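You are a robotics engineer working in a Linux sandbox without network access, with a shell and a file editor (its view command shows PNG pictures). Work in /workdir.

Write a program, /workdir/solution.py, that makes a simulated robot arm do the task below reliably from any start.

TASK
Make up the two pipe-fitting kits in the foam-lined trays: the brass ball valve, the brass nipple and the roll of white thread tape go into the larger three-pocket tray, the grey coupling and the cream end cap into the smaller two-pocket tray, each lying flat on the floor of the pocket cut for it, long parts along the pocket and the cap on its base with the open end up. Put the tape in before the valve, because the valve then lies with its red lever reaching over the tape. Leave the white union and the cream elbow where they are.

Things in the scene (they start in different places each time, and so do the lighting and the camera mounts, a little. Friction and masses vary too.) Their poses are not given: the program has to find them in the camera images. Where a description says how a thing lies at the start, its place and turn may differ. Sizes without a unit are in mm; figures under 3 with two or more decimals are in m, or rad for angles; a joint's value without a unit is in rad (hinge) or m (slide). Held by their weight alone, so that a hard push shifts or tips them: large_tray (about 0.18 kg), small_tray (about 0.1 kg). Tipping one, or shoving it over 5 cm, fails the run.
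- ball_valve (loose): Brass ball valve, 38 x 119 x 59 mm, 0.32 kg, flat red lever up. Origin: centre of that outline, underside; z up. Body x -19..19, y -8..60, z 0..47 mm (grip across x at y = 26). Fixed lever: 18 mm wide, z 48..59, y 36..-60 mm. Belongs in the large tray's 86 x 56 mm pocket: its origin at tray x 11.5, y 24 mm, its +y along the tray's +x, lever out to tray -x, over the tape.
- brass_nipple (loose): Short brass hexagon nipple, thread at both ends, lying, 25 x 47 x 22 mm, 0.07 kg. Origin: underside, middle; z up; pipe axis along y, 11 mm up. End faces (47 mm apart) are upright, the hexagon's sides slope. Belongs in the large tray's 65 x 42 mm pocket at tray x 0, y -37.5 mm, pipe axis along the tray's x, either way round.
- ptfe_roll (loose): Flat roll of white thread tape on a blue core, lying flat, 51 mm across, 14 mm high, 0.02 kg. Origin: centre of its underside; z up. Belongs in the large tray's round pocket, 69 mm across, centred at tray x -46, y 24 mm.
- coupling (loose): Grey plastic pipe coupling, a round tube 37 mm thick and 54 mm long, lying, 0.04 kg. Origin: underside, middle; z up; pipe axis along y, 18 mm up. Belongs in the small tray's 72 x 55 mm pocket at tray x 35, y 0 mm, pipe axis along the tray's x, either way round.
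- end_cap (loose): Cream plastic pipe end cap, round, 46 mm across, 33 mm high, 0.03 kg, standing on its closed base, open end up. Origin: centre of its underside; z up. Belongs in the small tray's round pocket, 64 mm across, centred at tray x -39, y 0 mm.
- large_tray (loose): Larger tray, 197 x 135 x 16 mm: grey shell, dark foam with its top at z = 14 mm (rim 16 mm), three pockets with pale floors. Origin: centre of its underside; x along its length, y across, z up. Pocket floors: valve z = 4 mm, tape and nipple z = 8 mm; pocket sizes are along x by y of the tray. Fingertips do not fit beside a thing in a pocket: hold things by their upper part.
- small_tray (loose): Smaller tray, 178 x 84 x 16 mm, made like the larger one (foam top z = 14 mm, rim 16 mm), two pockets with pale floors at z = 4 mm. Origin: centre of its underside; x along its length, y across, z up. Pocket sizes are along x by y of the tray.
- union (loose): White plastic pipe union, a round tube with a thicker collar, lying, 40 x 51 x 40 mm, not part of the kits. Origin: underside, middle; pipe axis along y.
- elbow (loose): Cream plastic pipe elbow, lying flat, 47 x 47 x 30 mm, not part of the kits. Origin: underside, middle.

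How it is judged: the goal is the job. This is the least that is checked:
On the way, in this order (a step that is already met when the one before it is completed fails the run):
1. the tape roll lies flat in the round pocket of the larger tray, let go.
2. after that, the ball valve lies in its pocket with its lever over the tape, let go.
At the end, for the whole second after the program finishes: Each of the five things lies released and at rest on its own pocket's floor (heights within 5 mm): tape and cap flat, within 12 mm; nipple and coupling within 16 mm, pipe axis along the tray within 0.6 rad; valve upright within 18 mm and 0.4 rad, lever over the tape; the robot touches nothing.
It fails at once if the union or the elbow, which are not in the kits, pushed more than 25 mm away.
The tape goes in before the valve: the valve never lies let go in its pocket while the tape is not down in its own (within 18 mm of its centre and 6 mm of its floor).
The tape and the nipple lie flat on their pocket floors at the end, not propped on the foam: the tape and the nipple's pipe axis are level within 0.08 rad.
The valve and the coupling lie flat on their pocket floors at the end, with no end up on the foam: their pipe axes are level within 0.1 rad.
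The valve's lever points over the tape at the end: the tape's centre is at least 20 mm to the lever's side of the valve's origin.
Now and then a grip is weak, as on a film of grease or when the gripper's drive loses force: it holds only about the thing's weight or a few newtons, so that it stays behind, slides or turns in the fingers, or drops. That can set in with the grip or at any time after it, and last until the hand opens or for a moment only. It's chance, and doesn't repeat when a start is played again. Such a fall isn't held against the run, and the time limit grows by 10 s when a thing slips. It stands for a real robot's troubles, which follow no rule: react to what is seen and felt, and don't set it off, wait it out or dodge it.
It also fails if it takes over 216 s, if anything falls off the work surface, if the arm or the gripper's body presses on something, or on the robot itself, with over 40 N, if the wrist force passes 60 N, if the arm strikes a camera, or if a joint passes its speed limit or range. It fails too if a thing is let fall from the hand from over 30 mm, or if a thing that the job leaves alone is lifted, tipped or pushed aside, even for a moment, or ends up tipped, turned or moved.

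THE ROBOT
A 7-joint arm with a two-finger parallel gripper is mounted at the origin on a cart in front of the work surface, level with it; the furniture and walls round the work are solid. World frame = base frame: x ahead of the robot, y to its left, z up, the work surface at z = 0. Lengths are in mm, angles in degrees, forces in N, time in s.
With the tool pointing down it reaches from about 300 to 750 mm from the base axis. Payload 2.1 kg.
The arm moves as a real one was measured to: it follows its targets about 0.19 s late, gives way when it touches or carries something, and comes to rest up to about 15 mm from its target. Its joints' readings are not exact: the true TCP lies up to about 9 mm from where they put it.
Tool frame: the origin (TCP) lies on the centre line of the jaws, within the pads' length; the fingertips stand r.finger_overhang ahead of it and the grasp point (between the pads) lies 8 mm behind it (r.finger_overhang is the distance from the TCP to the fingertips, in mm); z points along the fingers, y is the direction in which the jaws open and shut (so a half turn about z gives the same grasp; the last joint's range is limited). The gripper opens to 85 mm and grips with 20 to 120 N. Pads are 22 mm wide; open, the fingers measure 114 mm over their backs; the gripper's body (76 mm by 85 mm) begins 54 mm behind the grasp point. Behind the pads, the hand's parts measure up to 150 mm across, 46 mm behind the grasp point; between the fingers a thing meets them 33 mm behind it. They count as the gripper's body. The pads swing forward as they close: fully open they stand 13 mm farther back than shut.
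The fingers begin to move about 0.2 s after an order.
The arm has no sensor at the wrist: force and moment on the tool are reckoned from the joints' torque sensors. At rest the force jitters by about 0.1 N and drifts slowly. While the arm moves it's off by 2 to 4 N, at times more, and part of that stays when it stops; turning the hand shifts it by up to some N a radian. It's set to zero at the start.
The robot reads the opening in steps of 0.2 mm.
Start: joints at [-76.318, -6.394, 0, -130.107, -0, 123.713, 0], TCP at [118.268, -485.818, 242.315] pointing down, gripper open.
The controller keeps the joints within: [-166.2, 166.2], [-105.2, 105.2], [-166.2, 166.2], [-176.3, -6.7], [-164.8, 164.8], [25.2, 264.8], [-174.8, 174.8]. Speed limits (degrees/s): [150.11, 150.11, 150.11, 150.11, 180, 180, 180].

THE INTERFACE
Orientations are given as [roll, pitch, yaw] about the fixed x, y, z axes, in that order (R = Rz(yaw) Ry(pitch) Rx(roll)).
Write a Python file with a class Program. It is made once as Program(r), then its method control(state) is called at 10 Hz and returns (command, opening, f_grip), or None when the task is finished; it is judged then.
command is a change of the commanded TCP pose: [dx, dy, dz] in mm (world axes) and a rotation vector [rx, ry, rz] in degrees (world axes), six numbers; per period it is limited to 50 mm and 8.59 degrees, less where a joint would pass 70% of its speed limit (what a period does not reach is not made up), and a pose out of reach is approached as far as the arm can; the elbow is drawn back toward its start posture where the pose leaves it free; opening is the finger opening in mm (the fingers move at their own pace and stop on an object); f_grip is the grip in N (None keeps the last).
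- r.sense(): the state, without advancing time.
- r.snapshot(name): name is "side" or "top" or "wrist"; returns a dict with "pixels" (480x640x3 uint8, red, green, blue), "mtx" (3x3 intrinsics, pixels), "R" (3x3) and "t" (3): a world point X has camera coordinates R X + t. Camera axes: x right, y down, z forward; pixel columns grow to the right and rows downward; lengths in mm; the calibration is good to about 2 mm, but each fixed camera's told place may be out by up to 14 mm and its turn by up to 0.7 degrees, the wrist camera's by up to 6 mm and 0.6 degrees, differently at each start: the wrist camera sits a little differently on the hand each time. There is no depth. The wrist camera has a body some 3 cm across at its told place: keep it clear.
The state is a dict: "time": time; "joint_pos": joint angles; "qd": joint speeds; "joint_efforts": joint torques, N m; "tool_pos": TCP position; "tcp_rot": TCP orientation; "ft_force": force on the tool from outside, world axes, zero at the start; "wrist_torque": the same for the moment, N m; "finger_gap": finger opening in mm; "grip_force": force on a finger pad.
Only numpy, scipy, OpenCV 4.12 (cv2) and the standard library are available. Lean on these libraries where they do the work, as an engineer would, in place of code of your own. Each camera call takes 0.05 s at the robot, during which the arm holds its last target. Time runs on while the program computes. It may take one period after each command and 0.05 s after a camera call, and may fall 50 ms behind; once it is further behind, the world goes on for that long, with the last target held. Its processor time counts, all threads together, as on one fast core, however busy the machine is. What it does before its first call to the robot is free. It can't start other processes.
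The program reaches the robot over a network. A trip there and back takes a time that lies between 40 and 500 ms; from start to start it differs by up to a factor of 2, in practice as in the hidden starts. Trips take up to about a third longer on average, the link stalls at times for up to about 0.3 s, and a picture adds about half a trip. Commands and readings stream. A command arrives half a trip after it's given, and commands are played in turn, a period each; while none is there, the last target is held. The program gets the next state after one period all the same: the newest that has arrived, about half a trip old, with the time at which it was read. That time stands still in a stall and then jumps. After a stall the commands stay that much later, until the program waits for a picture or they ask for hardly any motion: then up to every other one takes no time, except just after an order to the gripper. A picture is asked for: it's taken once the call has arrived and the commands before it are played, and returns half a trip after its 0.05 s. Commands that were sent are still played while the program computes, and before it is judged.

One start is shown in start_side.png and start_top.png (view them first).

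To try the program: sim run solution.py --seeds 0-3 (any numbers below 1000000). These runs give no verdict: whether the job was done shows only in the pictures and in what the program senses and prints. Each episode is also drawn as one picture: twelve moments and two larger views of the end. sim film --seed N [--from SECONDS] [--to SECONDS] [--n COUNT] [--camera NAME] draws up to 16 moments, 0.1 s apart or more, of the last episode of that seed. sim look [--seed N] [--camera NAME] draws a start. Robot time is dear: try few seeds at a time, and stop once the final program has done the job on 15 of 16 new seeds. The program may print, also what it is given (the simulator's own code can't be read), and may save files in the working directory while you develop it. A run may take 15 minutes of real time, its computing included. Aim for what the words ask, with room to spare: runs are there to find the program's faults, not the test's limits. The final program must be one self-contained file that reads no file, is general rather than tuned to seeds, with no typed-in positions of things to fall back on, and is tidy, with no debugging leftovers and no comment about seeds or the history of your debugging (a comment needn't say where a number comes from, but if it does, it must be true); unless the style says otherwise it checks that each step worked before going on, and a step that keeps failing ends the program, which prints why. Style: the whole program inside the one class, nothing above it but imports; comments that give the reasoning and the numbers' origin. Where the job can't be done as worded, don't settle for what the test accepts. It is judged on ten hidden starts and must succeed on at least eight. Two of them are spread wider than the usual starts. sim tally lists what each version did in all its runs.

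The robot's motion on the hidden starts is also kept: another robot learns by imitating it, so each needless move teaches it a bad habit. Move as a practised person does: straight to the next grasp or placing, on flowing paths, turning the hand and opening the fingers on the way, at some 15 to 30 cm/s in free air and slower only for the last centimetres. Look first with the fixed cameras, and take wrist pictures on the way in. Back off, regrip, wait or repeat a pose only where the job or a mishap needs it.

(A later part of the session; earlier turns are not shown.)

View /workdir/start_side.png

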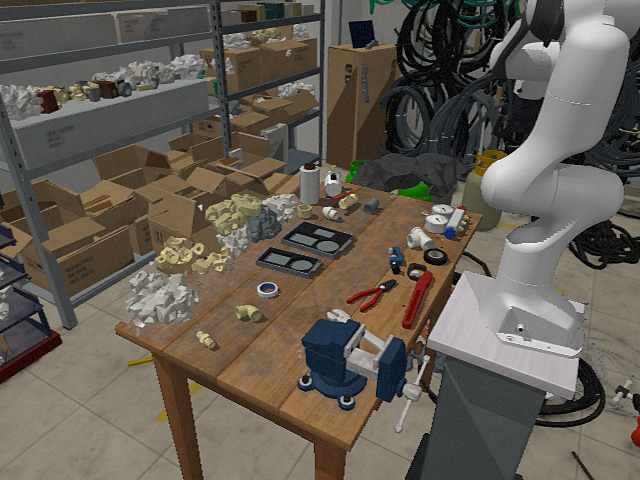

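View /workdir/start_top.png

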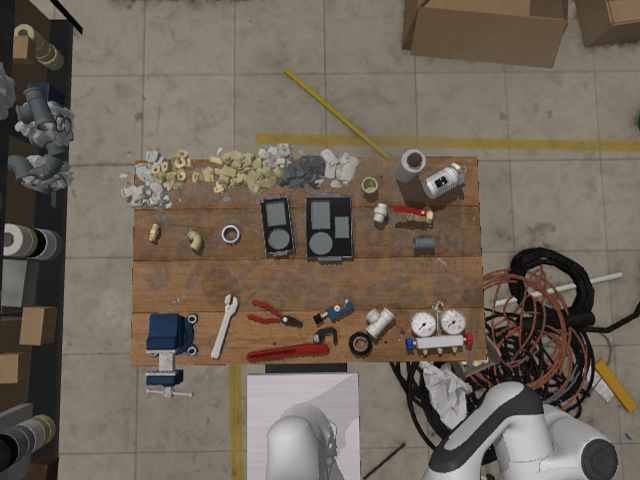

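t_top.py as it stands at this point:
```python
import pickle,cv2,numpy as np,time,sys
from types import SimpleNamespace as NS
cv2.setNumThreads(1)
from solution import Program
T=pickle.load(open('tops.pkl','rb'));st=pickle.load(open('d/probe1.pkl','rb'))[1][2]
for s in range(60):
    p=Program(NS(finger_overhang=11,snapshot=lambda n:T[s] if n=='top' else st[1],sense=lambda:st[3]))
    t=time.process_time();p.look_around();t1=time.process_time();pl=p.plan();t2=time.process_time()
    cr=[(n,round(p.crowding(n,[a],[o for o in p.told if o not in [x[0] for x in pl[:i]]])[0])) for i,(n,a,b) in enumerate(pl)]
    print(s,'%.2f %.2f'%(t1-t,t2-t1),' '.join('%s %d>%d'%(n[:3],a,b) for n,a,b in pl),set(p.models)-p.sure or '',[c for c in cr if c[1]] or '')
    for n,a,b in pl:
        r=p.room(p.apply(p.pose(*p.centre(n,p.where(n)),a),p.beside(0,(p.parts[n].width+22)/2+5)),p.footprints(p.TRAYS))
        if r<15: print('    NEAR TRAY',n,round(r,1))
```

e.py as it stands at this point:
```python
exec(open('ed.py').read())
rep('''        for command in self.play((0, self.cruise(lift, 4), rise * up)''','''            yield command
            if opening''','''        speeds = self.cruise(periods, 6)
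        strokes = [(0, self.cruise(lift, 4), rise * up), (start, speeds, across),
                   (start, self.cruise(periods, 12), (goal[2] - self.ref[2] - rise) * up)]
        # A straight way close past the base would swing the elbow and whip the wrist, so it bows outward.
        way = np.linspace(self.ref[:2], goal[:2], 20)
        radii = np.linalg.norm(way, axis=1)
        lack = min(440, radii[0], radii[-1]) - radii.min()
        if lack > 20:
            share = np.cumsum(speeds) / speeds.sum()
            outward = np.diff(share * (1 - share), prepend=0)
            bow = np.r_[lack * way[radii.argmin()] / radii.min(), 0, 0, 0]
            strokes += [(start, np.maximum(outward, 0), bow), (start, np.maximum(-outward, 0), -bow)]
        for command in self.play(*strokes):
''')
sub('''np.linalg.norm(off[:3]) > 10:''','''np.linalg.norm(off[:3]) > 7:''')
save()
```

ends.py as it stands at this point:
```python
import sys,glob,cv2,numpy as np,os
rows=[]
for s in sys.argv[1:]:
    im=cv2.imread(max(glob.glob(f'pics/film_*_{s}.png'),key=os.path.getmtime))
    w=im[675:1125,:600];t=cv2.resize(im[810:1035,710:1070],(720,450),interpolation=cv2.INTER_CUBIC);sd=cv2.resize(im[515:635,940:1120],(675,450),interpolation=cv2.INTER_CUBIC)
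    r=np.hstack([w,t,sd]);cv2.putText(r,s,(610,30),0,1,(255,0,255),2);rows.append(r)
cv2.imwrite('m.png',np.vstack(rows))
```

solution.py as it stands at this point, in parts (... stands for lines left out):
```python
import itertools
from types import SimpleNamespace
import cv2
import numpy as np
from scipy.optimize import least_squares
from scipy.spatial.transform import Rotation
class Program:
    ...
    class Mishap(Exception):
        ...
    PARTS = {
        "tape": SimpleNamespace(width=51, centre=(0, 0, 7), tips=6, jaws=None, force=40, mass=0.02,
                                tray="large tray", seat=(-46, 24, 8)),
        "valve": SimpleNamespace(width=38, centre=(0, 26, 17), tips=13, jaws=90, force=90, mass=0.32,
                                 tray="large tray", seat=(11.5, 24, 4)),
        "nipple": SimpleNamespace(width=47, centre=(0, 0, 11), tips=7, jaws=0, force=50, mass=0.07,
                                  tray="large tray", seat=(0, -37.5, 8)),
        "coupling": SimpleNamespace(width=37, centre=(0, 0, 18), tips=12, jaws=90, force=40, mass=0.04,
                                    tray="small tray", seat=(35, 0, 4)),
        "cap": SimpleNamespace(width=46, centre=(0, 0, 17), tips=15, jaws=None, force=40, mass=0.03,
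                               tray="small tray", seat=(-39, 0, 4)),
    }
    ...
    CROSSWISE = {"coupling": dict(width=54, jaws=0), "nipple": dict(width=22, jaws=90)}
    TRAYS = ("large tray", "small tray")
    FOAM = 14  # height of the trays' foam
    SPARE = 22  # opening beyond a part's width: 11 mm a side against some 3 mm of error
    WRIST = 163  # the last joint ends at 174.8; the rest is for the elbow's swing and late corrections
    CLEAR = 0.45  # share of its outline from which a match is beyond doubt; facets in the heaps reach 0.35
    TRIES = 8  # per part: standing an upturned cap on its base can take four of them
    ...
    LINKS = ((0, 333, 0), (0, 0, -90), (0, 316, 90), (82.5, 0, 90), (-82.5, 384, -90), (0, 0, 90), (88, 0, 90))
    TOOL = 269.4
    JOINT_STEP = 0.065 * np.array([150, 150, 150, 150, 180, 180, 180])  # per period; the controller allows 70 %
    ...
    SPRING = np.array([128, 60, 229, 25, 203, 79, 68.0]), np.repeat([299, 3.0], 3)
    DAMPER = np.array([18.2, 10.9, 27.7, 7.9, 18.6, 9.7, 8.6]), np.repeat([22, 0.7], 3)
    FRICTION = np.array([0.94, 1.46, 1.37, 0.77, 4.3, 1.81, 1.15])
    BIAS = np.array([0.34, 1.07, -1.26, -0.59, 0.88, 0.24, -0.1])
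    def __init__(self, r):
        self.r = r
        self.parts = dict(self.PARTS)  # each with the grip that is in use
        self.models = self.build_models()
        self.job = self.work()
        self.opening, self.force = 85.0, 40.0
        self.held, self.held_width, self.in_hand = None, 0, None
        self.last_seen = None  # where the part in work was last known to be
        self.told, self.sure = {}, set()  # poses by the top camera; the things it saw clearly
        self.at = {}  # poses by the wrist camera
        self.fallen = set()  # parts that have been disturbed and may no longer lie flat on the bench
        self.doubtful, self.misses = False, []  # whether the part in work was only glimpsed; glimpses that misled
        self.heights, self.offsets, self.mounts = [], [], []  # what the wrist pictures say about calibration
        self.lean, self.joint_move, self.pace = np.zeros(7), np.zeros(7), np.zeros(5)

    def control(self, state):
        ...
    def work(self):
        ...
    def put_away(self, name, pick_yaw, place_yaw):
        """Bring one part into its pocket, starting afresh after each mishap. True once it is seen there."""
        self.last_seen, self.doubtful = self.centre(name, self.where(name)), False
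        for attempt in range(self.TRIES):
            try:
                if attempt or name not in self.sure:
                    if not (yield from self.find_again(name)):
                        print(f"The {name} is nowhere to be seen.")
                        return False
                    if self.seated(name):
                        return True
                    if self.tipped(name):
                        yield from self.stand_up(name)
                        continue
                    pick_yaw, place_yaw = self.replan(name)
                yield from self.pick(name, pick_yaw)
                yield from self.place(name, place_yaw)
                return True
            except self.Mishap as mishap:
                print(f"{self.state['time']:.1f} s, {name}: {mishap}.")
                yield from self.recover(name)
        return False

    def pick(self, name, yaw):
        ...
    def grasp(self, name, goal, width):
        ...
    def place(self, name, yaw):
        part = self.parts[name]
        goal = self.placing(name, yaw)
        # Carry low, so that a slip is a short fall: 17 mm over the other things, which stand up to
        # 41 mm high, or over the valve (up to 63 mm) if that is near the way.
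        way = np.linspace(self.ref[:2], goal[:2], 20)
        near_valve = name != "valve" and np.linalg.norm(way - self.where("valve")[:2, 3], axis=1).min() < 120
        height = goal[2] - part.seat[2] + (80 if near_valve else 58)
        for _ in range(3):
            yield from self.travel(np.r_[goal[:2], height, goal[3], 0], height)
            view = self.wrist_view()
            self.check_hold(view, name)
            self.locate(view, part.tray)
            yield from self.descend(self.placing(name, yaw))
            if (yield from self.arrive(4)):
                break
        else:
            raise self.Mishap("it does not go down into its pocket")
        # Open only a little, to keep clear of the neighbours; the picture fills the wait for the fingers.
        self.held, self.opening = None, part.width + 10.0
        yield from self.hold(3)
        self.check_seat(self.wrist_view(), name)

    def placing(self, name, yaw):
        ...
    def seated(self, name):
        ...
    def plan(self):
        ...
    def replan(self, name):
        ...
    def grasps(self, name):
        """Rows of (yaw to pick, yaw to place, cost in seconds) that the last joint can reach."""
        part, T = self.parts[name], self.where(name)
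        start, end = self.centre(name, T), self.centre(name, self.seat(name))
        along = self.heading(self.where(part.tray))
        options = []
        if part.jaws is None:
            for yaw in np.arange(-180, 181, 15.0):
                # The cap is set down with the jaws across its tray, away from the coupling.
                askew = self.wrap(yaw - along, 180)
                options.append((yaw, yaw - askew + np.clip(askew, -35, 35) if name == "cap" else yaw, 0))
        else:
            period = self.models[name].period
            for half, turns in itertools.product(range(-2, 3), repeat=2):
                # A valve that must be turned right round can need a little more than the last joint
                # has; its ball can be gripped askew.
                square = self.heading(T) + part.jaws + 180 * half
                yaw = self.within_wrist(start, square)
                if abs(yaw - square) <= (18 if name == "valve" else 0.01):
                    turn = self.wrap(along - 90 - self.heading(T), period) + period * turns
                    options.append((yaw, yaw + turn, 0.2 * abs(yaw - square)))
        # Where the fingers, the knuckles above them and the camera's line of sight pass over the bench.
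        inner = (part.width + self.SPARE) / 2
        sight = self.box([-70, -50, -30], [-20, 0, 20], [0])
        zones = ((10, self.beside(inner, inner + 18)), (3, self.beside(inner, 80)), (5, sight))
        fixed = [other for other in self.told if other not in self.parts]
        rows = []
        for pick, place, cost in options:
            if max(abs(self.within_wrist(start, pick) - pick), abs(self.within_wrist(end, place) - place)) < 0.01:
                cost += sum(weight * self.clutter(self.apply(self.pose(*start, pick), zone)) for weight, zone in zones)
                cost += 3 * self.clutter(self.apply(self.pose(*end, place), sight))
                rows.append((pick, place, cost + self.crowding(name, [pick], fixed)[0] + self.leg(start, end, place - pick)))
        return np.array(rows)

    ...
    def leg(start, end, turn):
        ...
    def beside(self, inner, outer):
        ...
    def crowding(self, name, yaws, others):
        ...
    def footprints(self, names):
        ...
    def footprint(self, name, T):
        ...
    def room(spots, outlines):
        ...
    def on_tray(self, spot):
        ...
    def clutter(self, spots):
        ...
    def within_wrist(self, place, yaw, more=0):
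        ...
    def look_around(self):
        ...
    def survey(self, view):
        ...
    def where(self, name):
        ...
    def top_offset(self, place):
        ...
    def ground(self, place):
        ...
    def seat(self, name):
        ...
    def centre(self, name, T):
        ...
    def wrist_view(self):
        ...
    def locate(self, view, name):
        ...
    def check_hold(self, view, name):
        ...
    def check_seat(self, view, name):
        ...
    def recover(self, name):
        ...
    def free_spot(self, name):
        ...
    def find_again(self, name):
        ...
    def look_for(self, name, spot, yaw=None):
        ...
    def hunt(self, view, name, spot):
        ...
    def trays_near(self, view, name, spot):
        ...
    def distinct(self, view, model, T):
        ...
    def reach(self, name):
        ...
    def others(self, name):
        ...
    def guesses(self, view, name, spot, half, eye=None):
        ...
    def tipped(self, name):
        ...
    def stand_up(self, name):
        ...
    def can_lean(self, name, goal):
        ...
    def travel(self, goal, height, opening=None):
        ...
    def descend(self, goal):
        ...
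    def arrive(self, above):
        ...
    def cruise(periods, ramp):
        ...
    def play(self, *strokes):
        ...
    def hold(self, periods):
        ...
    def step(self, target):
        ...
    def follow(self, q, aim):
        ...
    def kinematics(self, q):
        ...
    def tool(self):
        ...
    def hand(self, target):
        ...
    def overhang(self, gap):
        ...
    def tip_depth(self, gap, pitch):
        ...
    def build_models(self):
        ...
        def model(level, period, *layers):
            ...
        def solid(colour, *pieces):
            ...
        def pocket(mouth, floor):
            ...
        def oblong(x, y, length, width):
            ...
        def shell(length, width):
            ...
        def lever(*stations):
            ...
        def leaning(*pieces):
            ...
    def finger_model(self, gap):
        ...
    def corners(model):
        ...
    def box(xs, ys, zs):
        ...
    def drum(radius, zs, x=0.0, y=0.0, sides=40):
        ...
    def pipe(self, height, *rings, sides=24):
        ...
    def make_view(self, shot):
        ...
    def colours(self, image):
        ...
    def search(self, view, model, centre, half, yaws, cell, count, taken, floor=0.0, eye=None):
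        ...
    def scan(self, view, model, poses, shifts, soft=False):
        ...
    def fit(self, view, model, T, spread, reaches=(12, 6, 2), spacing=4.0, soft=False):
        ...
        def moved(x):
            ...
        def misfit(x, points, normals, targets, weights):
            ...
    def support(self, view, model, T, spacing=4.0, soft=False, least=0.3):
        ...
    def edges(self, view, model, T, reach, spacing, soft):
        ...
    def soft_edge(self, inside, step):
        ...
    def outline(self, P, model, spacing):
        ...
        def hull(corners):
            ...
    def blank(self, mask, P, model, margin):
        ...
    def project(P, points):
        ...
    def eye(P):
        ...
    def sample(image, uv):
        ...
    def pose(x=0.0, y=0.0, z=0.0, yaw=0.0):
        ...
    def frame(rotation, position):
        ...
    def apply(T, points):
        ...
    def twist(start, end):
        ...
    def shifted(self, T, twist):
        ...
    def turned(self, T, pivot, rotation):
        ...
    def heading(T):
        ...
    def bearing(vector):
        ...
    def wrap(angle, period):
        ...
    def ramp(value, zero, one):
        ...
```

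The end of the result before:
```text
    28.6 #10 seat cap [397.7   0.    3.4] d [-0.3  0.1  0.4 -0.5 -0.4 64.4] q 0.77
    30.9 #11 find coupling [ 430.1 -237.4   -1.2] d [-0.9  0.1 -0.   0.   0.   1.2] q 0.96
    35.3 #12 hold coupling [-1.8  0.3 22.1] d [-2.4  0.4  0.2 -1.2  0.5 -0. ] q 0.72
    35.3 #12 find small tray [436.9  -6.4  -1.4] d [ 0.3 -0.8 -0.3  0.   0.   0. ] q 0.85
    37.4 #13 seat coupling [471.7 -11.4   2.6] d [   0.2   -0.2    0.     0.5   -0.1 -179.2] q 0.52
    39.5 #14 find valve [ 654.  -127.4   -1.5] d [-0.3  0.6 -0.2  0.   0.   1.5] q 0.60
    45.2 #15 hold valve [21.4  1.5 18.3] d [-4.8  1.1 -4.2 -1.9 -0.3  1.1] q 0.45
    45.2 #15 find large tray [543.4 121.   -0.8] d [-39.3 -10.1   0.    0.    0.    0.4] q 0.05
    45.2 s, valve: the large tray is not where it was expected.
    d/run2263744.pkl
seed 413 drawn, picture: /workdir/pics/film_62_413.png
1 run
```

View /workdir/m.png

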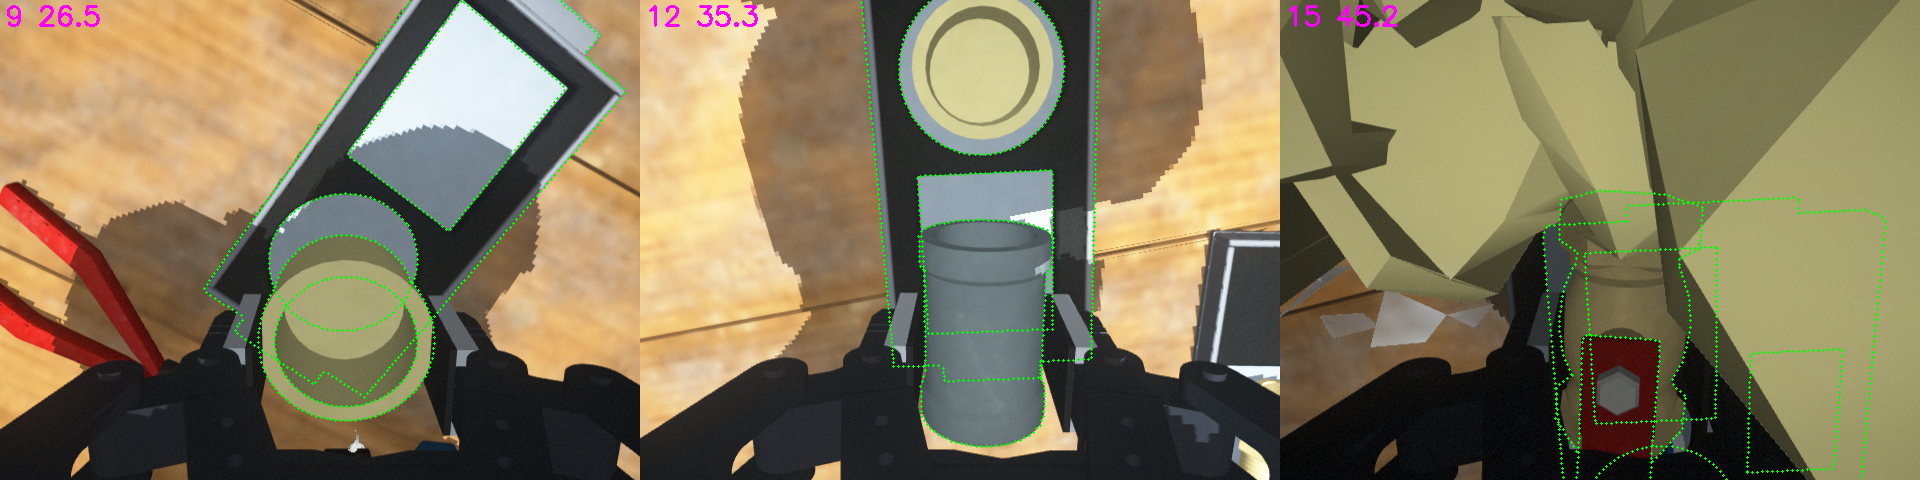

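```bash
cd /workdir && cat > t_p.py <<'E'
import pickle,cv2,numpy as np,sys,importlib
from types import SimpleNamespace as NS
np.set_printoptions(precision=2,suppress=True,linewidth=200)
P=importlib.import_module(sys.argv[1]).Program
T=pickle.load(open('tops.pkl','rb'));st=pickle.load(open('d/probe1.pkl','rb'))[1][2]
tops={s:T[s] for s in range(60)};tops[413]=pickle.load(open('d/run2263744.pkl','rb'))['shots'][0][1];tops[404]=pickle.load(open('d/run2256036.pkl','rb'))['shots'][0][1]
tot=0
for s,top in tops.items():
    p=P(NS(finger_overhang=11,snapshot=lambda n:top if n=='top' else st[1],sense=lambda:st[3]));p.look_around();pl=p.plan();y=p.ref[3];x=p.ref[:3]
    for n,a,b in pl:
        start,end=p.centre(n,p.where(n)),p.centre(n,p.seat(n));tot+=p.leg(x,start,a-y)+p.leg(start,end,b-a);x,y=end,b
        for w,at,yaw in (('pick',start,a),('place',end,b)):
            sh=np.array([p.clutter(p.apply(p.pose(*at,yaw),p.box([d],[-25,0,25],[0]))) for d in (-30,-50,-70,-90,-110)])
            if sh.mean()>.3 and n in p.sure: print(s,n,w,at[:2].round(),round(yaw),sh,'%.2f'%sh.mean())
print(tot/len(tops), p.eye(np.linalg.inv(np.linalg.inv(p.mount))[:3]))
E
python3 t_p.py solution
```

```text
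4 valve place [633.  95.] 167 [0.   0.   0.53 1.   1.  ] 0.51
11 valve place [621.  81.] 166 [0.  0.  0.  0.7 1. ] 0.34
13 nipple pick [408. 380.] 9 [0.   0.   0.67 1.   1.  ] 0.53
20 coupling pick [ 393. -360.] -17 [0.   0.   0.32 0.75 0.92] 0.40
31 tape pick [ 465. -450.] 75 [0.   0.   0.11 0.78 0.77] 0.33
413 valve place [638. 159.] 168 [0.  0.  0.5 1.  1. ] 0.50
14.549815499000399 [ -64.65    8.71 -131.91]
```

```bash
cd /workdir && python3 t_top.py | cut -d' ' -f1,4-13 > top_a.txt; cat > e.py <<'E'
exec(open('ed.py').read())
sub('''        fixed = [other for other in self.told if other not in self.parts]
''','''        # A tall heap under the camera (65 mm beside the fingers) would hide the tray altogether.
        under_camera = self.box([-110, -90, -70, -50], [-25, 0, 25], [0])
        fixed = [other for other in self.told if other not in self.parts]
''')
sub('''                cost += 3 * self.clutter(self.apply(self.pose(*end, place), sight))
''','''                cost += 15 * self.clutter(self.apply(self.pose(*end, place), under_camera))
                cost += 30 * sum(abs(self.wrap(place - yaw, 360)) < 60 for yaw in self.blind)
''')
sub('''            self.locate(view, part.tray)
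            yield from self.descend''','''            try:
                self.locate(view, part.tray)
            except self.Mishap:
                self.blind.append(yaw)
                raise
            yield from self.descend''')
sub('''        self.heights, self.offsets, self.mounts = [], [], []''','''        self.blind = []  # yaws at which the tray could not be seen with that part in hand
        self.heights, self.offsets, self.mounts = [], [], []''')
sub('''        self.last_seen, self.doubtful = self.centre(name, self.where(name)), False
''','''        self.last_seen, self.doubtful, self.blind = self.centre(name, self.where(name)), False, []
''')
save()
E
python3 e.py; python3 t_p.py solution; python3 t_top.py | cut -d' ' -f1,4-13 > top_b.txt; diff top_a.txt top_b.txt
```

```text
13 nipple pick [408. 380.] 9 [0.   0.   0.67 1.   1.  ] 0.53
20 coupling pick [ 393. -360.] -17 [0.   0.   0.32 0.75 0.92] 0.40
31 tape pick [ 465. -450.] 75 [0.   0.   0.11 0.78 0.77] 0.33
413 valve pick [ 643. -113.] -173 [0.   0.   0.33 0.55 1.  ] 0.38
14.637209376726556 [ -64.65    8.71 -131.91]
1c1
< 0 nip -97>-104 cou -48>6 cap 0>0 tap 0>0 val 8>-14
---
> 0 nip -97>-104 cou -48>6 cap 15>15 tap 15>15 val 8>-14
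3c3
< 2 nip -116>-102 cou -99>-13 tap -15>-15 val -13>167 cap 135>135
---
> 2 nip -116>-102 cou -99>-13 tap -30>-30 val -13>167 cap 135>135
5c5
< 4 nip -113>-102 cou -17>-9 cap 15>15 tap 15>15 val 74>167
---
> 4 nip -113>-102 tap 0>0 val -105>-12 cou -17>-9 cap -45>-44
9c9
< 8 cou 38>-4 tap -15>-15 cap -30>-30 val -88>7 nip -30>-82
---
> 8 cap 30>30 tap 60>60 cou 38>-4 val -88>7 nip -30>-82
11,13c11,13
< 10 cap -60>-25 tap -15>-15 cou 15>9 nip 37>79 val 101>169
< 11 cap -90>-46 cou -9>-11 tap 15>15 nip 60>76 val 41>166
< 12 cap -75>-46 nip -34>80 tap 75>75 cou 80>-11 val 40>-9
---
> 10 cap -105>-135 tap -105>-105 val -78>-10 cou 15>9 nip 37>79
> 11 cap -150>-156 tap -135>-135 val -131>-6 cou -9>-11 nip 60>76
> 12 cap 0>0 nip -34>80 tap 75>75 cou 80>-11 val 40>-9
16c16
< 15 cou -47>-5 tap 45>45 nip 70>76 val 102>166 cap 150>150
---
> 15 cou -47>-5 tap -75>-75 nip -109>-103 val -77>-13 cap -15>-15
19c19
< 17 cou -110>2 nip -11>85 tap 135>135 val 159>-4 cap 60>37
---
> 17 cou -110>2 nip -11>85 tap 135>135 val 159>-4 cap -30>-30
21,22c21,22
< 19 cou -37>0 cap 45>35 tap 45>45 val 23>-13 nip 48>76
< 20 cap -90>-132 nip -99>-90 tap -45>-45 cou -17>12 val -61>-180
---
> 19 cou -37>0 cap 45>35 tap 60>60 val 23>-13 nip 48>76
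> 20 cou -17>12 nip 80>89 tap 60>60 cap 60>47 val 118>0
24c24
< 22 nip -127>-86 tap -75>-75 val 29>3 cou 17>9 cap 15>15
---
> 22 nip -127>-86 tap -75>-75 val 29>3 cou 17>9 cap 0>0
26c26
< 24 nip -175>-90 tap -75>-75 cap -15>-15 cou 34>167 val 176>0
---
> 24 cap -15>-15 cou 34>-12 nip 4>89 tap 105>105 val 176>0
29c29
< 27 nip 23>84 tap 75>75 cap 45>25 cou 67>-9 val 71>-5
---
> 27 nip 23>84 tap 90>90 cap 90>135 cou 67>-9 val 71>-5
41c41
< 39 cou 8>-8 tap -30>-30 cap -30>-30 nip -61>-96 val -89>-6
---
> 39 cou 8>-8 cap -45>-43 nip -61>-96 tap -105>-105 val -89>-6
44c44
< 42 nip -79>-84 tap -75>-75 cap -30>-27 cou 30>7 val 14>5
---
> 42 nip -79>-84 tap -75>-75 cap -15>-15 cou 30>7 val 14>5
46c46
< 44 cap -75>-40 tap -30>-30 cou -72>-5 nip 3>102 val 133>1
---
> 44 nip 3>-77 cou -72>-5 tap 45>45 cap 105>139 val 133>1
51,52c51,52
< 49 cou 31>13 cap 30>30 tap 30>30 val 59>2 nip -70>-87
< 50 cap -15>-15 tap -45>-45 cou -89>1 nip 46>103 val 104>13
---
> 49 cou 31>13 cap 60>48 tap 60>60 val 59>2 nip -70>-87
> 50 cap 15>15 tap 30>30 cou 90>1 nip 46>103 val 104>13
55c55
< 53 cap -15>-15 cou 2>4 nip -72>-78 tap -30>-30 val -12>11
---
> 53 cap -15>-15 cou 2>4 nip -72>-78 tap -60>-60 val -12>11
59c59
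< 57 cou 45>5 tap -15>-15 nip 13>84 val 17>174 cap 150>150
---
> 57 cou 45>5 nip 13>84 cap 45>40 tap 45>45 val 17>174
```

```bash
cd /workdir && cat > e.py <<'E'
exec(open('ed.py').read())
sub('''cost += 15 * self.clutter(self.apply(self.pose(*end, place), under_camera))''','''cost += 25 * max(0, self.clutter(self.apply(self.pose(*end, place), under_camera)) - 0.2)''')
sub('''        # A tall heap under the camera (65 mm beside the fingers) would hide the tray altogether.
''','''        # A tall heap under the camera (65 mm beside the fingers) would hide the tray altogether. A share
        # of up to 0.2 there is put down to shadows and flat tools.
''')
save()
E
python3 e.py; python3 t_p.py solution; python3 t_top.py | cut -d' ' -f1,4-13 > top_b.txt; diff top_a.txt top_b.txt | grep -c '^>'; awk 'length>125' solution.py; sed -n '/def place(/,/def placing/p;/def grasps/,/def leg/p;/def travel/,/def descend/p' solution.py
```

```text
13 nipple pick [408. 380.] 9 [0.   0.   0.67 1.   1.  ] 0.53
20 coupling pick [ 393. -360.] -17 [0.   0.   0.32 0.75 0.92] 0.40
31 tape pick [ 465. -450.] 75 [0.   0.   0.11 0.78 0.77] 0.33
413 valve pick [ 643. -113.] -173 [0.   0.   0.33 0.55 1.  ] 0.38
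14.568292877112507 [ -64.65    8.71 -131.91]
4
    def place(self, name, yaw):
        part = self.parts[name]
        goal = self.placing(name, yaw)
        # Carry low, so that a slip is a short fall: 17 mm over the other things, which stand up to
        # 41 mm high, or over the valve (up to 63 mm) if that is near the way.
        way = np.linspace(self.ref[:2], goal[:2], 20)
        near_valve = name != "valve" and np.linalg.norm(way - self.where("valve")[:2, 3], axis=1).min() < 120
        height = goal[2] - part.seat[2] + (80 if near_valve else 58)
        for _ in range(3):
            yield from self.travel(np.r_[goal[:2], height, goal[3], 0], height)
            view = self.wrist_view()
            self.check_hold(view, name)
            try:
                self.locate(view, part.tray)
            except self.Mishap:
                self.blind.append(yaw)
                raise
            yield from self.descend(self.placing(name, yaw))
            if (yield from self.arrive(4)):
                break
        else:
            raise self.Mishap("it does not go down into its pocket")
        # Open only a little, to keep clear of the neighbours; the picture fills the wait for the fingers.
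        self.held, self.opening = None, part.width + 10.0
        yield from self.hold(3)
        self.check_seat(self.wrist_view(), name)

    def placing(self, name, yaw):
    def grasps(self, name):
        """Rows of (yaw to pick, yaw to place, cost in seconds) that the last joint can reach."""
        part, T = self.parts[name], self.where(name)
        start, end = self.centre(name, T), self.centre(name, self.seat(name))
        along = self.heading(self.where(part.tray))
        options = []
        if part.jaws is None:
            for yaw in np.arange(-180, 181, 15.0):
                # The cap is set down with the jaws across its tray, away from the coupling.
                askew = self.wrap(yaw - along, 180)
                options.append((yaw, yaw - askew + np.clip(askew, -35, 35) if name == "cap" else yaw, 0))
        else:
            period = self.models[name].period
            for half, turns in itertools.product(range(-2, 3), repeat=2):
                # A valve that must be turned right round can need a little more than the last joint
                # has; its ball can be gripped askew.
                square = self.heading(T) + part.jaws + 180 * half
                yaw = self.within_wrist(start, square)
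                if abs(yaw - square) <= (18 if name == "valve" else 0.01):
                    turn = self.wrap(along - 90 - self.heading(T), period) + period * turns
                    options.append((yaw, yaw + turn, 0.2 * abs(yaw - square)))
        # Where the fingers, the knuckles above them and the camera's line of sight pass over the bench.
        inner = (part.width + self.SPARE) / 2
        sight = self.box([-70, -50, -30], [-20, 0, 20], [0])
        zones = ((10, self.beside(inner, inner + 18)), (3, self.beside(inner, 80)), (5, sight))
        # A tall heap under the camera (65 mm beside the fingers) would hide the tray altogether. A share
        # of up to 0.2 there is put down to shadows and flat tools.
        under_camera = self.box([-110, -90, -70, -50], [-25, 0, 25], [0])
        fixed = [other for other in self.told if other not in self.parts]
        rows = []
        for pick, place, cost in options:
            if max(abs(self.within_wrist(start, pick) - pick), abs(self.within_wrist(end, place) - place)) < 0.01:
                cost += sum(weight * self.clutter(self.apply(self.pose(*start, pick), zone)) for weight, zone in zones)
                cost += 25 * max(0, self.clutter(self.apply(self.pose(*end, place), under_camera)) - 0.2)
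                cost += 30 * sum(abs(self.wrap(place - yaw, 360)) < 60 for yaw in self.blind)
                rows.append((pick, place, cost + self.crowding(name, [pick], fixed)[0] + self.leg(start, end, place - pick)))
        return np.array(rows)

    @staticmethod
    def leg(start, end, turn):
    def travel(self, goal, height, opening=None):
        """Rise to a height, cross and sink to the goal as one blended move, turning the hand on the way."""
        up = np.eye(5)[2]
        across = (goal - self.ref) * (1 - up)
        rise = max(0, height - self.ref[2])
        lift = int(4 + rise / 22)
        start = round(0.55 * lift) if self.ref[2] < 60 else 0  # clear the neighbours first
        # 28 cm/s, turning at 73 deg/s; leaning swings the whole arm, so 45 deg/s.
        periods = int(5.5 + max(np.linalg.norm(across[:2]) / 28, abs(across[3]) / 7.3, abs(across[4]) / 4.5))
        if np.abs(across).max() < 1:
            start, periods = 0, lift
        speeds = self.cruise(periods, 6)
        strokes = [(0, self.cruise(lift, 4), rise * up), (start, speeds, across),
                   (start, self.cruise(periods, 12), (goal[2] - self.ref[2] - rise) * up)]
        # A straight way close past the base would swing the elbow and whip the wrist, so it bows outward.
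        way = np.linspace(self.ref[:2], goal[:2], 20)
        radii = np.linalg.norm(way, axis=1)
        lack = min(440, radii[0], radii[-1]) - radii.min()
        if lack > 20:
            share = np.cumsum(speeds) / speeds.sum()
            outward = np.diff(share * (1 - share), prepend=0)
            bow = np.r_[lack * way[radii.argmin()] / radii.min(), 0, 0, 0]
            strokes += [(start, np.maximum(outward, 0), bow), (start, np.maximum(-outward, 0), -bow)]
        for command in self.play(*strokes):
            yield command
            if opening is not None and self.ref[2] > 60:
                self.opening = float(opening)

    def descend(self, goal):
```

```bash
cd /workdir && md5sum solution.py; sim run solution.py --seeds 413,500-502 2>&1 | grep -v drawn; python3 ends.py 413 500 501 502
```

View /workdir/m.png

```text
80c137d9448a416c8be56eaf559eafc5  solution.py
seed 413: ran (56.79 s, 1.5 s of it while the program computed)
  peaks (forces smoothed over 0.04 s; joint_speed as a share of its limit): {'wrist_N': 10.98, 'joint_speed': 0.39}
  printed:
    26.3 s, tape: the fingers have lost their hold on it.
    Both kits are made up.
seed 500: ran (52.39 s, 0.67 s of it while the program computed)
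  peaks (forces smoothed over 0.04 s; joint_speed as a share of its limit): {'wrist_N': 8.49, 'joint_speed': 0.39}
  printed:
    Both kits are made up.
seed 501: ran (59.36 s, 1.44 s of it while the program computed)
  peaks (forces smoothed over 0.04 s; joint_speed as a share of its limit): {'wrist_N': 16.75, 'joint_speed': 0.52}
  printed:
    Both kits are made up.
seed 502: ran (51.31 s, 1.12 s of it while the program computed)
  peaks (forces smoothed over 0.04 s; joint_speed as a share of its limit): {'wrist_N': 15.92, 'joint_speed': 0.44}
  printed:
    Both kits are made up.
4 run
```

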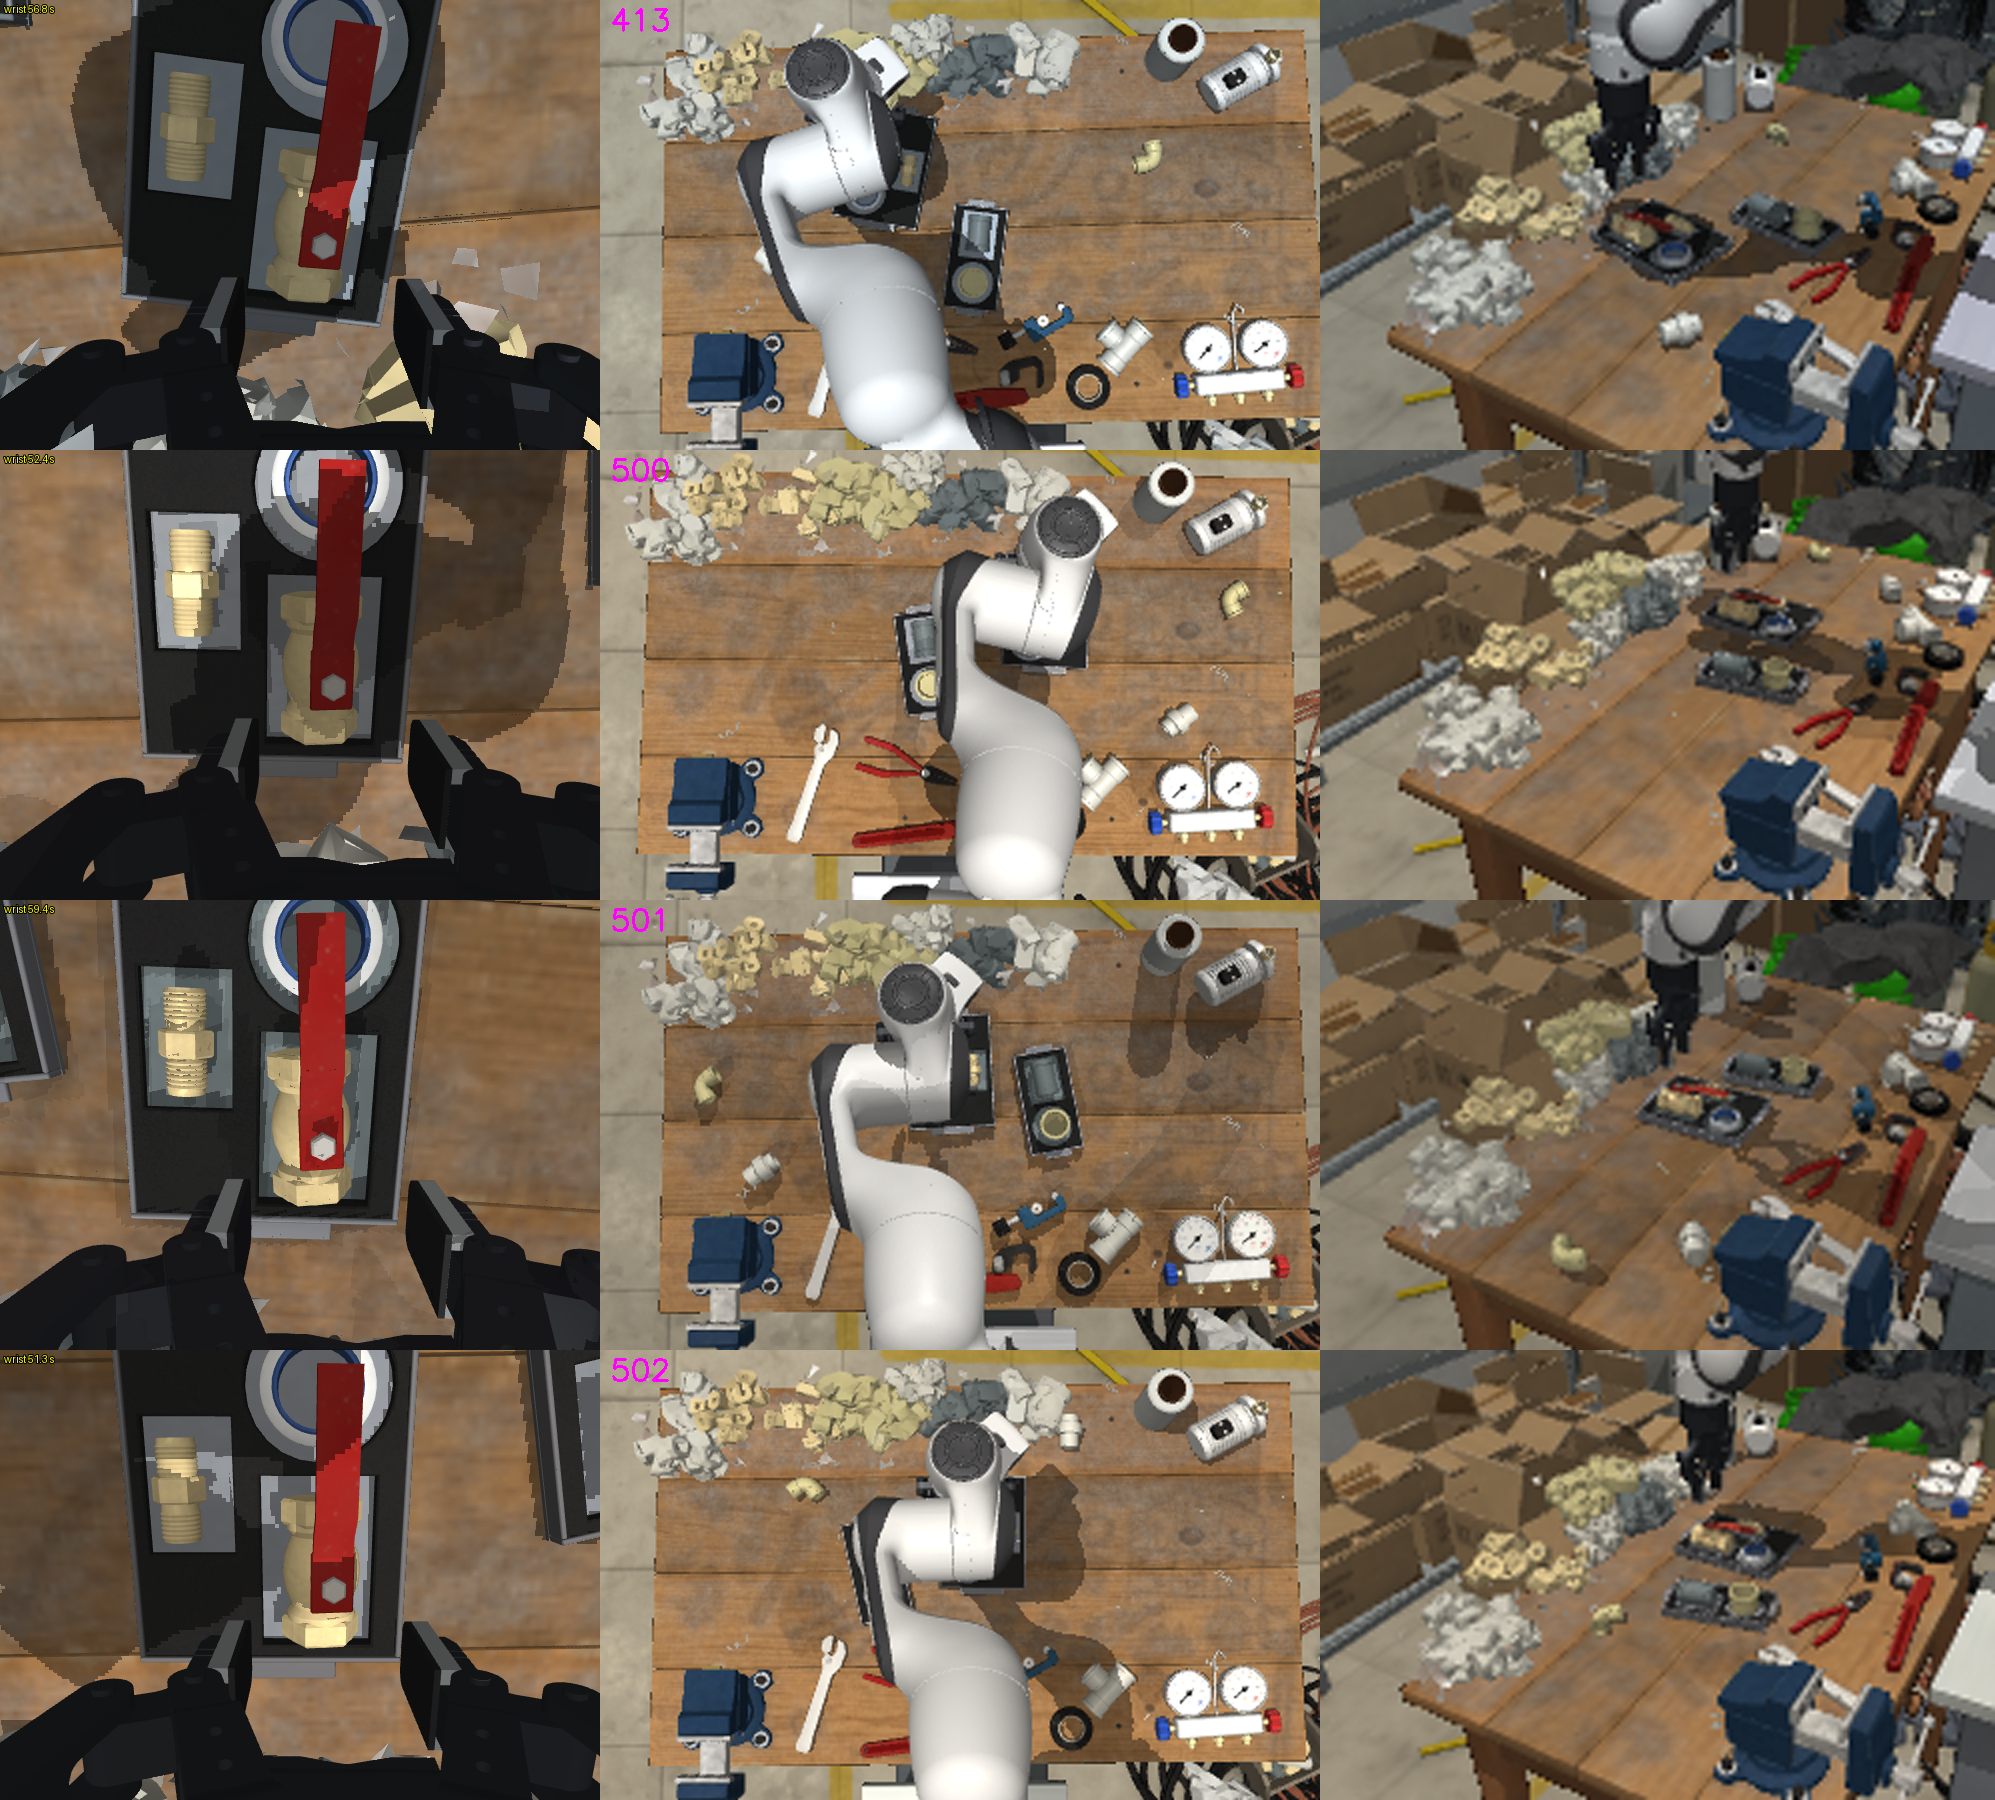

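```bash
cd /workdir && sim run solution.py --seeds 503-506 2>&1 | grep -v drawn; python3 ends.py 503 504 505 506
```

View /workdir/m.png

```text
seed 503: ran (48.5 s, 0.42 s of it while the program computed)
  peaks (forces smoothed over 0.04 s; joint_speed as a share of its limit): {'wrist_N': 8.58, 'joint_speed': 0.5}
  printed:
    Both kits are made up.
seed 504: ran (62.98 s, 1.18 s of it while the program computed)
  peaks (forces smoothed over 0.04 s; joint_speed as a share of its limit): {'wrist_N': 15.49, 'joint_speed': 0.39}
  printed:
    40.1 s, coupling: the fingers did not get down beside it.
    Both kits are made up.
seed 505: ran (49.57 s, 0.66 s of it while the program computed)
  peaks (forces smoothed over 0.04 s; joint_speed as a share of its limit): {'wrist_N': 12.92, 'joint_speed': 0.47}
  printed:
    Both kits are made up.
seed 506: ran (54.2 s, 0.72 s of it while the program computed)
  peaks (forces smoothed over 0.04 s; joint_speed as a share of its limit): {'wrist_N': 16.05, 'joint_speed': 0.56}
  printed:
    24.4 s, tape: the fingers have lost their hold on it.
    Both kits are made up.
4 run
```

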